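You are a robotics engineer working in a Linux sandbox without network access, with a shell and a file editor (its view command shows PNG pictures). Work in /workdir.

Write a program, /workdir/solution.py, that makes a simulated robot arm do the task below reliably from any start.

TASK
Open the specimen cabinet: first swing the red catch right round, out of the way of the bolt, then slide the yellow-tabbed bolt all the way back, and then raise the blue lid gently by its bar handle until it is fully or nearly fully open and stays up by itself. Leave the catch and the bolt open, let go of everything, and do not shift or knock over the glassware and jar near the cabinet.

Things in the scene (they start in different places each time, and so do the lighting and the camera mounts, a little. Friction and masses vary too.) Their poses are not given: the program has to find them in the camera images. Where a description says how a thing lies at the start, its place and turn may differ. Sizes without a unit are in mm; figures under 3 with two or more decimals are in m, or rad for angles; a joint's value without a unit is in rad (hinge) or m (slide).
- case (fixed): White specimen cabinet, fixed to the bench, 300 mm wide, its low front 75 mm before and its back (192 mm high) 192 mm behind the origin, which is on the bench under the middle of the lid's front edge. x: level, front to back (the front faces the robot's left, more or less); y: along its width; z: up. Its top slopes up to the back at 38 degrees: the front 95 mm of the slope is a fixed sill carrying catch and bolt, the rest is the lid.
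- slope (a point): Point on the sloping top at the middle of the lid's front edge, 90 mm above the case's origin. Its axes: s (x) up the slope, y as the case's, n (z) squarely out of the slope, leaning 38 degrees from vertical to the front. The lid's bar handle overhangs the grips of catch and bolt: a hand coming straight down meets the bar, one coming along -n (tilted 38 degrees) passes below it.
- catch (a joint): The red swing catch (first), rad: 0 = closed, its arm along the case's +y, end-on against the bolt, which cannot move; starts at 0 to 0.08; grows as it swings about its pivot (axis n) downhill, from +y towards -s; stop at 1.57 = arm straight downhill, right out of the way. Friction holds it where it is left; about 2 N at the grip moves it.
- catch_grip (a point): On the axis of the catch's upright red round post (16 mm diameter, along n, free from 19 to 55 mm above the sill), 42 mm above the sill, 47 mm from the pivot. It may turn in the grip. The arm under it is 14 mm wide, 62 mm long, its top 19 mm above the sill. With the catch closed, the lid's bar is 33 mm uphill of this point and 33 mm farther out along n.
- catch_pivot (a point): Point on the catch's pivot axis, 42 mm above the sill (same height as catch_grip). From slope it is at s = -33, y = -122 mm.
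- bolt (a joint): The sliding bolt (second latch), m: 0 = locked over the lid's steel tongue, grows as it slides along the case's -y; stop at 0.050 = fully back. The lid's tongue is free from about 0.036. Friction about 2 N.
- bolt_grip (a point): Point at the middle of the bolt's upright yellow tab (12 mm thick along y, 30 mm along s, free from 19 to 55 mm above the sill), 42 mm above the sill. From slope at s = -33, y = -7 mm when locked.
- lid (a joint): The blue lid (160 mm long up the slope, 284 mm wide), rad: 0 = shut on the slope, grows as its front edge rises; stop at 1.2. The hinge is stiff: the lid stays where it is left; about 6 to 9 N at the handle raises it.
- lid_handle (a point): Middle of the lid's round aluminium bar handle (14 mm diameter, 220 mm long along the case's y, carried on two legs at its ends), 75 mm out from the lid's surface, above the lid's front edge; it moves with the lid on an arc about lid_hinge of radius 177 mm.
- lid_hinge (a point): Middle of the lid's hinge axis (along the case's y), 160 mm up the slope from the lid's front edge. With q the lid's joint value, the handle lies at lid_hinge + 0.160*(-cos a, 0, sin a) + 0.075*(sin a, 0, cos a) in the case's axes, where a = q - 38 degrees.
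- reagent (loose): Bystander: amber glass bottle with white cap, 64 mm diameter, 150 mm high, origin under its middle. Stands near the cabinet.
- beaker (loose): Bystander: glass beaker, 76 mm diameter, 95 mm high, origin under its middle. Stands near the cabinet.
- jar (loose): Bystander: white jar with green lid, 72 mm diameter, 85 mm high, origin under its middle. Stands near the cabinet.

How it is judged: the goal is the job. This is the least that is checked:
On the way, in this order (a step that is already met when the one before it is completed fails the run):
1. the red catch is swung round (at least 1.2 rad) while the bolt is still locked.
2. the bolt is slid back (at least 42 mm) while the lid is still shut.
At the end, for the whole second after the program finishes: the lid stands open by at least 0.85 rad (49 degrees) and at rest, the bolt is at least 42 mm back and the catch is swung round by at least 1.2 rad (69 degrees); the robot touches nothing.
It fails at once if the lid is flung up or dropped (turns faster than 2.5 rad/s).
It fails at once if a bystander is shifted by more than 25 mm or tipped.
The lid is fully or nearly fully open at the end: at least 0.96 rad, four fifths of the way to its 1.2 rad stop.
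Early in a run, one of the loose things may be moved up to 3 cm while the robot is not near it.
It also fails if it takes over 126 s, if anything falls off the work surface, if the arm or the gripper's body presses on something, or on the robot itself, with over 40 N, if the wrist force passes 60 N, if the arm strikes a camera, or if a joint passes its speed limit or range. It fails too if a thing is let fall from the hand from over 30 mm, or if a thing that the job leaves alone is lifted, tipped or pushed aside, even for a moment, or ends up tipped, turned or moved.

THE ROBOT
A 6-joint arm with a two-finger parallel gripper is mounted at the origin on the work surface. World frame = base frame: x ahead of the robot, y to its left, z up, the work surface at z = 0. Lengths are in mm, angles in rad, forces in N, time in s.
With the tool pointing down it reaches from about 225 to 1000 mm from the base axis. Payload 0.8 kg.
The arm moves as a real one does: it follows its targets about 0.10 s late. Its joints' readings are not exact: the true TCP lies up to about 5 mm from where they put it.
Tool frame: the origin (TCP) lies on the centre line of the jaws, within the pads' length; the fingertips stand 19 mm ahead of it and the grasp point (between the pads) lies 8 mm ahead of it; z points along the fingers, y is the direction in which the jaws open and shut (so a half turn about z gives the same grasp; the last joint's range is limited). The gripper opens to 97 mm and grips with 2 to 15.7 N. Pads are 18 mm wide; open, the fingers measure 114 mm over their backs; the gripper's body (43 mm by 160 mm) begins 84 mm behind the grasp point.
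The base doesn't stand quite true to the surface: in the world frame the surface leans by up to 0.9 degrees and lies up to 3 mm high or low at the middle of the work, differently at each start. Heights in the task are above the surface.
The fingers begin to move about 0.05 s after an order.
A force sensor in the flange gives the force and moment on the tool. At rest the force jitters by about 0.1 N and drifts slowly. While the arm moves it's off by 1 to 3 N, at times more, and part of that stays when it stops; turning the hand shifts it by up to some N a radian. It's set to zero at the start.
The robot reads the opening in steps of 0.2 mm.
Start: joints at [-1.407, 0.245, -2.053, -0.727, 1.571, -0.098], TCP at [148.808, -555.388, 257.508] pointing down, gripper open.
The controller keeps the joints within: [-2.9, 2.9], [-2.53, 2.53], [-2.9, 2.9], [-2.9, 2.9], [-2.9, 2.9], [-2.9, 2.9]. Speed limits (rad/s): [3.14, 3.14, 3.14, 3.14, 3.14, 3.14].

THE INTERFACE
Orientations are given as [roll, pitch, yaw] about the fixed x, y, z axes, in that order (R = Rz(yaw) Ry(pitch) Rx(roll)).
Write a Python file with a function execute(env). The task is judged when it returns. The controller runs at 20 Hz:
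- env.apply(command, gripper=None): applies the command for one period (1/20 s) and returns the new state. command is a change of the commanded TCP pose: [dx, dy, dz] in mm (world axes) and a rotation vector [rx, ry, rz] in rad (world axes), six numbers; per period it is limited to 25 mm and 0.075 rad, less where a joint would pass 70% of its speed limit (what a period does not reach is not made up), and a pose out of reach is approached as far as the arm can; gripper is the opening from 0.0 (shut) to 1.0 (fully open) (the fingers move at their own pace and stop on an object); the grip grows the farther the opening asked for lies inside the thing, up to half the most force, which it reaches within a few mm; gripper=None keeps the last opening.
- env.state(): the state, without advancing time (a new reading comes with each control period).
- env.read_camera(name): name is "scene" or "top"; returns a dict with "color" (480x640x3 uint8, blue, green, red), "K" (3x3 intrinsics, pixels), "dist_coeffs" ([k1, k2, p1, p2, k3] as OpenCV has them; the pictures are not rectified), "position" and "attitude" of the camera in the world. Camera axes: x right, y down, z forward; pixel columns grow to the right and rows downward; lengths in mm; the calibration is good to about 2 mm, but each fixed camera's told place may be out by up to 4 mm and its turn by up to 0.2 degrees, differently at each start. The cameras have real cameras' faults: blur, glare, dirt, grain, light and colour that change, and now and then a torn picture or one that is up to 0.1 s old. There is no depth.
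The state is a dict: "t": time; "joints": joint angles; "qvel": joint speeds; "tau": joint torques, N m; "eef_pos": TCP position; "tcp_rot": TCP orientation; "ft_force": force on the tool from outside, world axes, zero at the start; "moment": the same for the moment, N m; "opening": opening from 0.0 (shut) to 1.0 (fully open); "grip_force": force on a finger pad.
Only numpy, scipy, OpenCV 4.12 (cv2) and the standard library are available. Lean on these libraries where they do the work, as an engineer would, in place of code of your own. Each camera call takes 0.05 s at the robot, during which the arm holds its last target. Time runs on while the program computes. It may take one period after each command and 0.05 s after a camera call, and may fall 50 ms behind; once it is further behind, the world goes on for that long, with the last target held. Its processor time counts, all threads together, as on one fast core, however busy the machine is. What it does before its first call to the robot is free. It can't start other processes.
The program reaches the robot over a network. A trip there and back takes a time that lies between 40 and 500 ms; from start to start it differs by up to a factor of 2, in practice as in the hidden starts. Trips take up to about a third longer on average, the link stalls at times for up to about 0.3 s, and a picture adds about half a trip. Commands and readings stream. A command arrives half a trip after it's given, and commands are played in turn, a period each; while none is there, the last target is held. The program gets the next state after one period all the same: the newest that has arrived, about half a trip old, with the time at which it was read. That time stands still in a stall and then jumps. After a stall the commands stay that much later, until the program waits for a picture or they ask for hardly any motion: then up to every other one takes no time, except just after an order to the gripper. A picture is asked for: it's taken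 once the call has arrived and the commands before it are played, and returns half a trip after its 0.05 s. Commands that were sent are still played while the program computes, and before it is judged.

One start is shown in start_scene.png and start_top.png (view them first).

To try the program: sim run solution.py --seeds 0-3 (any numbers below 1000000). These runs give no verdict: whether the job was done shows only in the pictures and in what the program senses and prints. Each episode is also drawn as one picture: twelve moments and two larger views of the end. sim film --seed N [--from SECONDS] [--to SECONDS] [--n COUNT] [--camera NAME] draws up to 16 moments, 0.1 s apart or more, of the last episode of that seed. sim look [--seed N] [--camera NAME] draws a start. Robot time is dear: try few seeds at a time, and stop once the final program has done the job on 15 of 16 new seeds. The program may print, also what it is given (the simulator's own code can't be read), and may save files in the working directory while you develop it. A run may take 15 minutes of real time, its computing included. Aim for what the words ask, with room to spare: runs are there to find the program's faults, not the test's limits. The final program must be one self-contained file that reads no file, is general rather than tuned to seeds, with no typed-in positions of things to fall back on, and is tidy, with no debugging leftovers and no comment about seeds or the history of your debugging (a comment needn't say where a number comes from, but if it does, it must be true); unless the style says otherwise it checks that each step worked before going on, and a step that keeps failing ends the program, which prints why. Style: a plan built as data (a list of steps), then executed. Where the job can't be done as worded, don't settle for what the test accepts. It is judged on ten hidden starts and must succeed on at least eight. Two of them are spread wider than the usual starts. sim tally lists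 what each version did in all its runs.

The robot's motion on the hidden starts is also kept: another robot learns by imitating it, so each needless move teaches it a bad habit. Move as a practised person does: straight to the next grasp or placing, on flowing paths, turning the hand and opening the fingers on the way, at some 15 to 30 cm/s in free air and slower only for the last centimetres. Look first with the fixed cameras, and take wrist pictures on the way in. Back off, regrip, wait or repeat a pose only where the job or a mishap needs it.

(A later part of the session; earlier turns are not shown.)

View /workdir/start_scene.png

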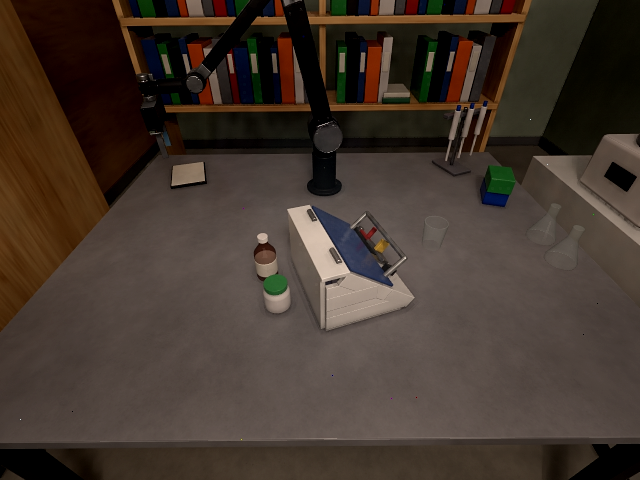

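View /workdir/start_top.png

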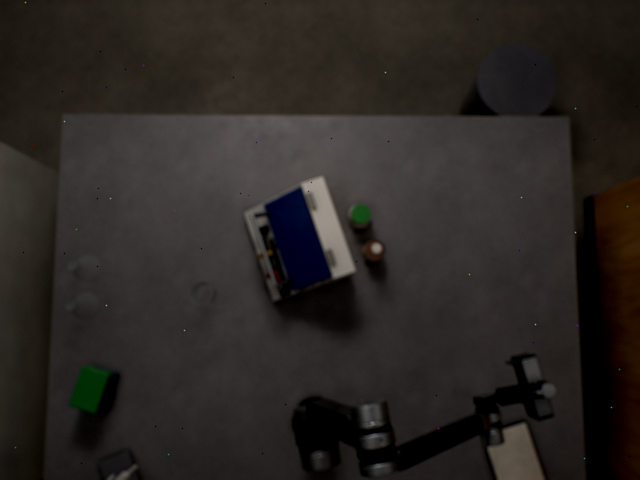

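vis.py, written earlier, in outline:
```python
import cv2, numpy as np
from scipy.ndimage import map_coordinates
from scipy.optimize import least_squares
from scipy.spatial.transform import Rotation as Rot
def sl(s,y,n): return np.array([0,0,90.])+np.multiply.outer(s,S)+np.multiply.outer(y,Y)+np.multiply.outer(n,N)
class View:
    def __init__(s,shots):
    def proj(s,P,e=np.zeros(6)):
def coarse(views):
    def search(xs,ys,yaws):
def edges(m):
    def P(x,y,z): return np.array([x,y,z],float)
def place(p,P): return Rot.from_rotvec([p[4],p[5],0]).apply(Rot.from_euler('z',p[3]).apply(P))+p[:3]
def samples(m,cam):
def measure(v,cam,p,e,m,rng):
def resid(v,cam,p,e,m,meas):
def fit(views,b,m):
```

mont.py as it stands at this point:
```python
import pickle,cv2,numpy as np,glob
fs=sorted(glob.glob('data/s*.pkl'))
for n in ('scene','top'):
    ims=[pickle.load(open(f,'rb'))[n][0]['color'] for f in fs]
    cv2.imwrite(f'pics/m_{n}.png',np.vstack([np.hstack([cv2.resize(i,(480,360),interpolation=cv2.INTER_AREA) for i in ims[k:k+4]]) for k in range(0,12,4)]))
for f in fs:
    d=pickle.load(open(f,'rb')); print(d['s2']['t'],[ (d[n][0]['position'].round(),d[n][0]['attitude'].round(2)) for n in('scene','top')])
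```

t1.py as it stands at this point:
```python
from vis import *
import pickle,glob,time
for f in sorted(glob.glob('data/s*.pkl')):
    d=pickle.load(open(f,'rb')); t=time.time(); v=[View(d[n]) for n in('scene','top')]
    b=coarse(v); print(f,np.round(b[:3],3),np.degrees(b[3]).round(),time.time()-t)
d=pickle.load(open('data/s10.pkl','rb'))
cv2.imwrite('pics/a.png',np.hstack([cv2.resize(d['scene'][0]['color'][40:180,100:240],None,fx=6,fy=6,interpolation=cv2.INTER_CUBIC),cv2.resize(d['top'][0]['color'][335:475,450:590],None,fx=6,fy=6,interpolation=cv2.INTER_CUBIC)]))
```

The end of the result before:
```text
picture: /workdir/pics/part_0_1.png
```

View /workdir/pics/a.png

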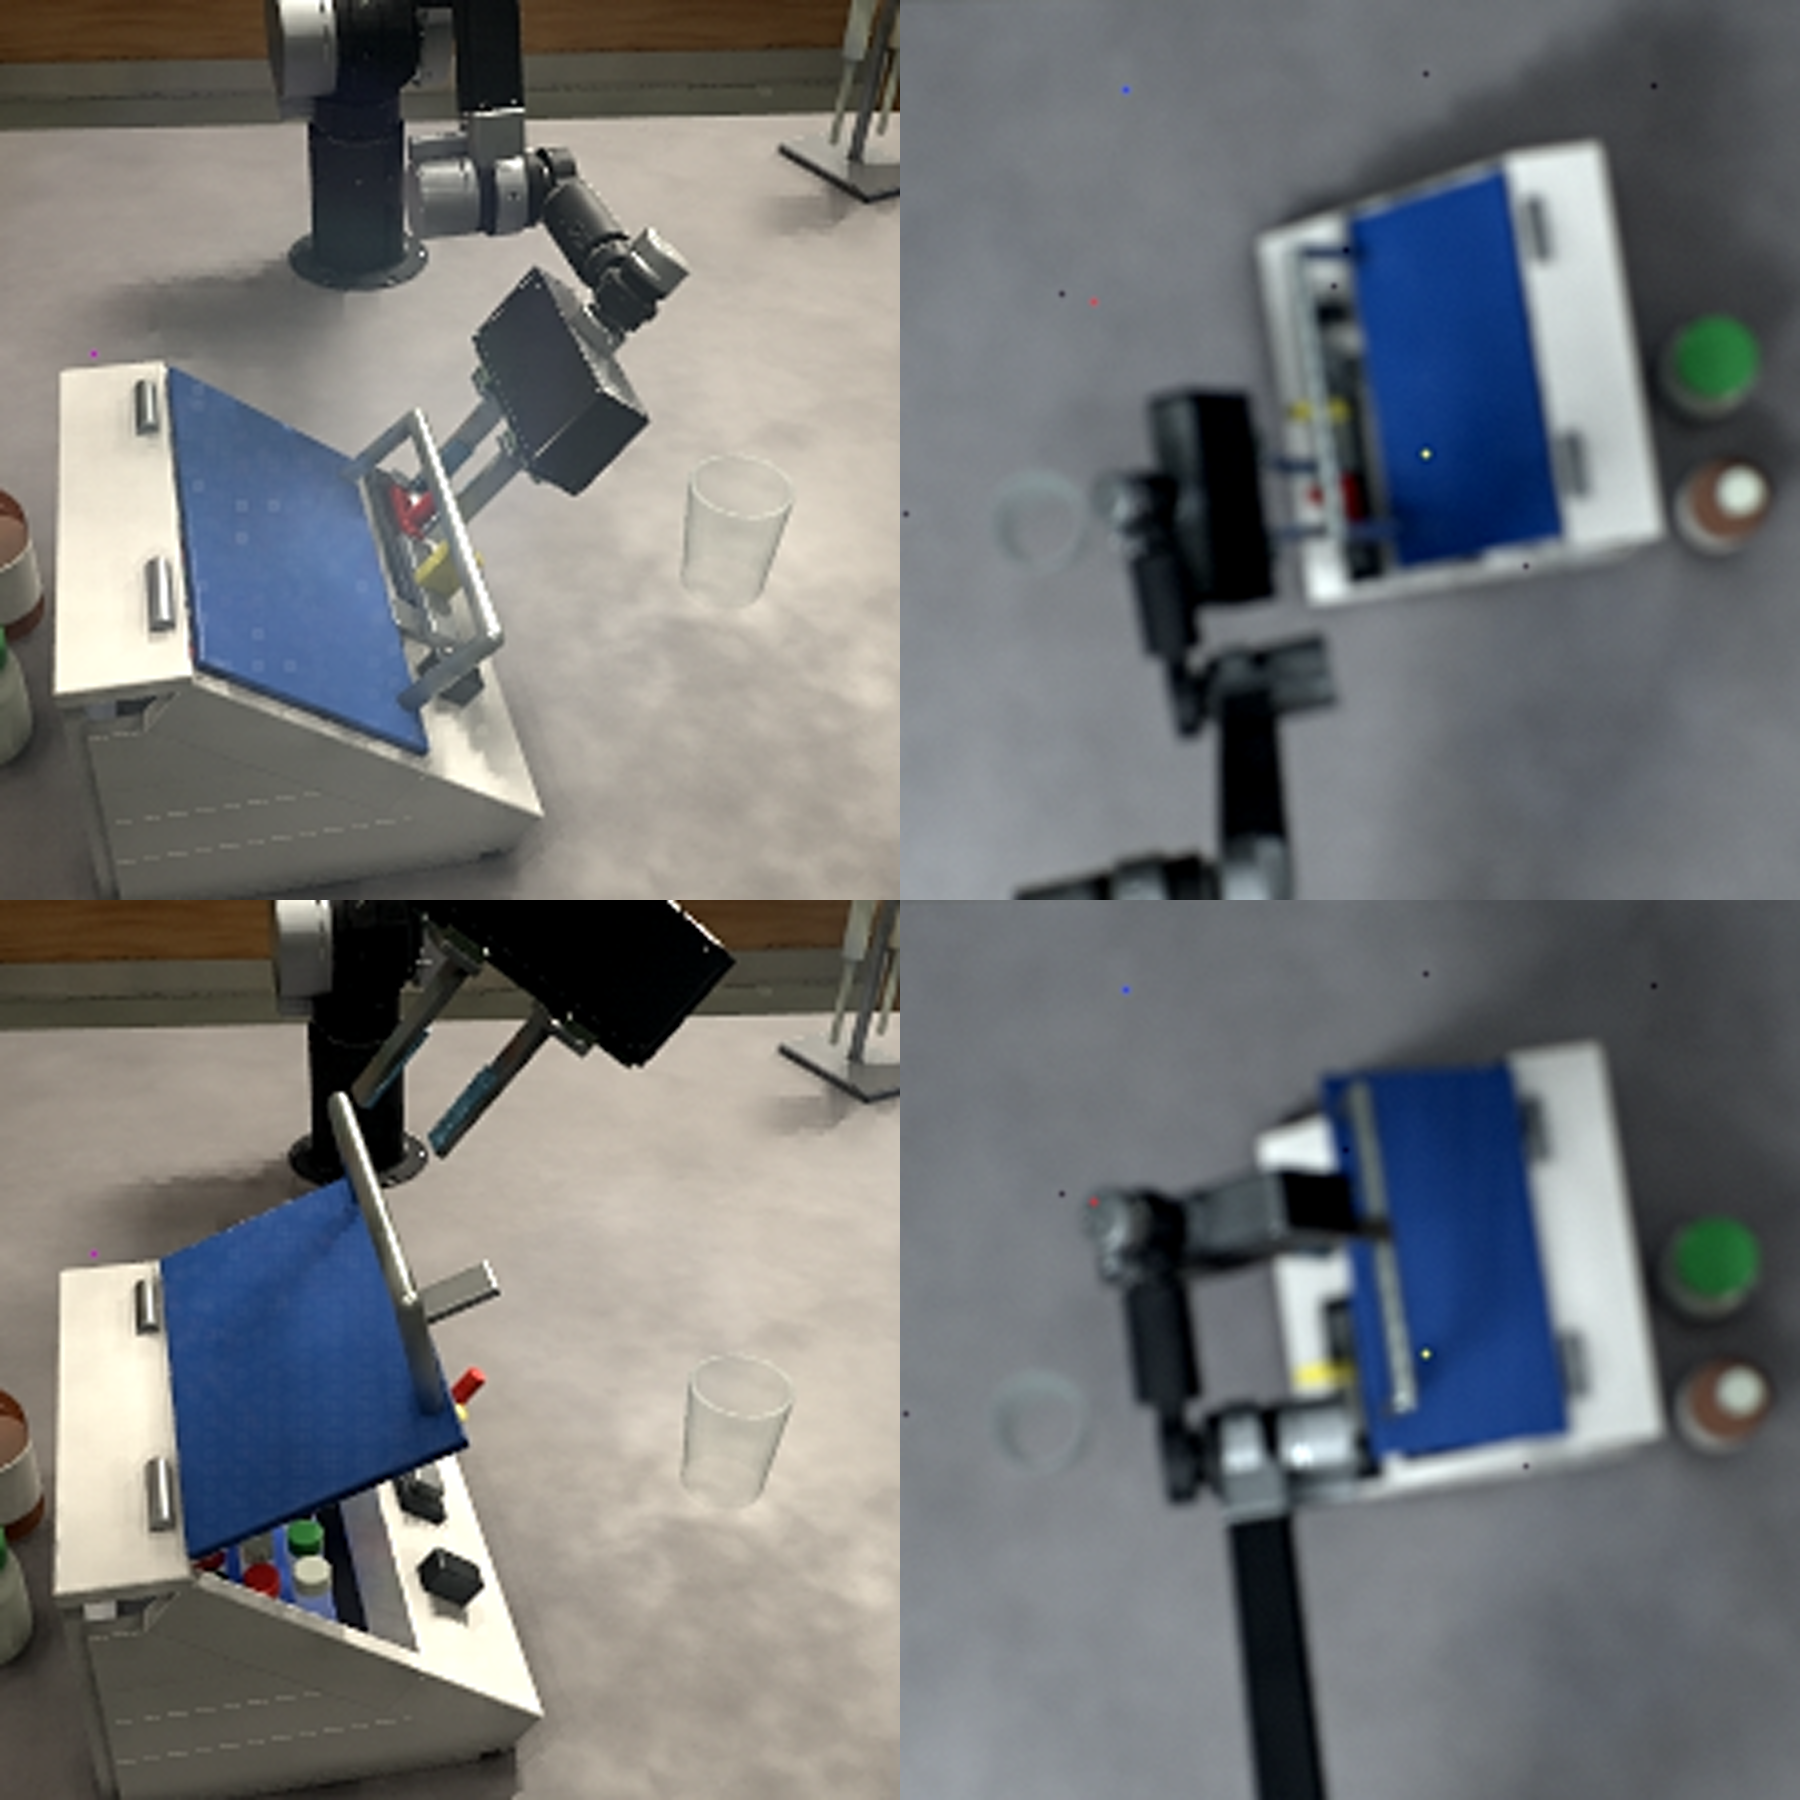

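```bash
cd /workdir; cat > t3.py <<'E'
from vis import *
import pickle,glob
ims=[]
for f in sorted(glob.glob('data/s*.pkl')):
    d=pickle.load(open(f,'rb')); vs=[View(d[n]) for n in('scene','top')]
    x,ms=fit(vs,coarse(vs),M)
    gx,gy=np.meshgrid(np.arange(-450,0.),np.arange(250,-250.,-1)); P=np.stack([gx,gy,0*gx+85],-1).reshape(-1,3)
    u=vs[1].proj(place(x,P),x[12:]).reshape(500,450,2).astype(np.float32)
    im=cv2.remap(vs[1].im,u[...,0],u[...,1],cv2.INTER_CUBIC); m=np.median(im); im=((im-m)*2.5+128).clip(0,255).astype(np.uint8)
    for k in range(0,450,50): cv2.line(im,(k,0),(k,12),(0,0,255)); cv2.putText(im,str(k-450),(k,25),0,.4,(0,0,255))
    cv2.line(im,(0,250),(450,250),(0,255,255)); cv2.rectangle(im,(450-243,250+100),(450-120,250+144),(0,0,255))
    ims.append(im)
cv2.imwrite('pics/a.png',np.vstack([np.hstack(ims[k:k+4]) for k in(0,4,8)]))
E
python3 t3.py
```

View /workdir/pics/a.png

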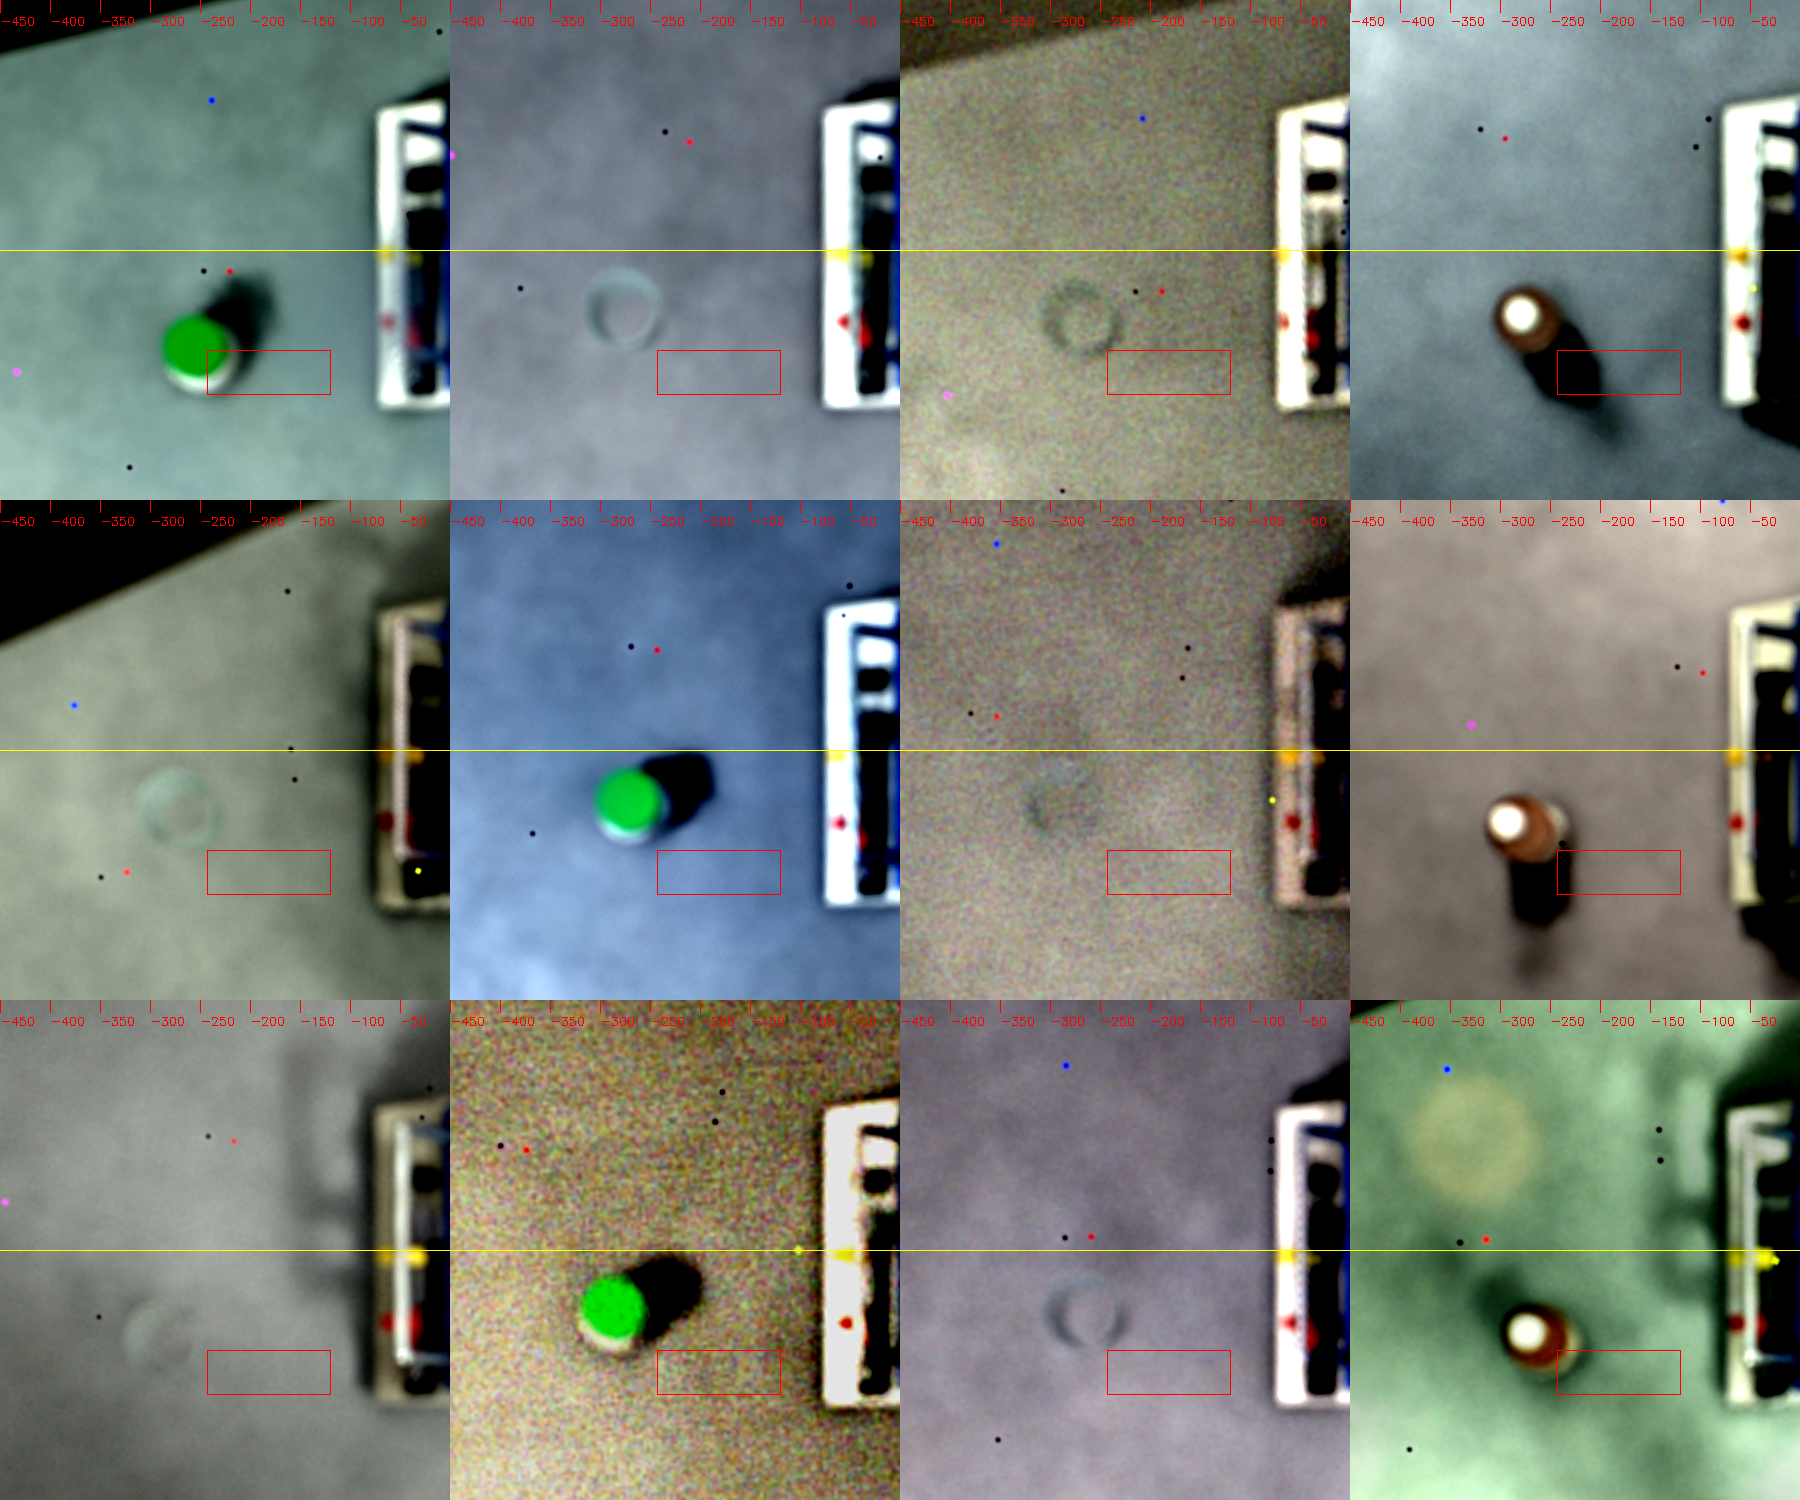

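```bash
cd /workdir; cat > t4.py <<'E'
from vis import *
import pickle
np.set_printoptions(suppress=True,linewidth=220,precision=3)
d=pickle.load(open('log_e1.pkl','rb')); L=d['log']
vs=[View(d['shots'][n]) for n in('scene','top')]; x,_=fit(vs,coarse(vs),M)
Rc=(Rot.from_rotvec([x[4],x[5],0])*Rot.from_euler('z',x[3])).as_matrix(); B=Rc@np.c_[S,Y,N]
av=lambda a,b,k:np.mean([l[4][k] for l in L[a:b]],0)@B
print(av(126,140,'ft_force')-av(100,118,'ft_force'),av(126,140,'moment')-av(100,118,'moment'),np.std([l[4]['moment'] for l in L[100:118]],0))
rows=[]
for k,(pic,st) in enumerate(zip(d['pics'],(L[112][4],L[-1][4]))):
  row=[]
  R=Rot.from_euler('xyz',st['tcp_rot']); p=st['eef_pos']
  for i,n in enumerate(('scene','top')):
    v=View([pic[n]]); e=x[6+6*i:12+6*i]
    cx,cy=v.proj(p+R.apply([0,0,-90]),e).astype(int); h=50; z=9
    im=(255*(cv2.resize(v.im[cy-h:cy+h,cx-h:cx+h],(900,900),interpolation=cv2.INTER_CUBIC).clip(0,255)/255)**.7).astype(np.uint8)
    tp=lambda P:tuple(np.rint((v.proj(p+R.apply(P),e)-[cx-h,cy-h]+.5)*z-.5).astype(int))
    def box(lo,hi):
        c=np.array([[a,b,c] for a in(lo[0],hi[0]) for b in(lo[1],hi[1]) for c in(lo[2],hi[2])],float)
        for a in range(8):
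            for b in(1,2,4):
                if not a&b: cv2.line(im,tp(c[a]),tp(c[a|b]),(0,255,0),1)
    box([-21.5,-80,-150],[21.5,80,-76]); box([-9,22,-76],[9,30,19]); box([-9,-30,-76],[9,-22,19])
    row.append(im)
  rows.append(np.hstack(row))
cv2.imwrite('pics/a.png',np.vstack(rows))
E
python3 t4.py
```

View /workdir/pics/a.png

```text
[ -1.461  15.768 -10.767] [2.804 0.353 0.105] [0.003 0.004 0.003]
```

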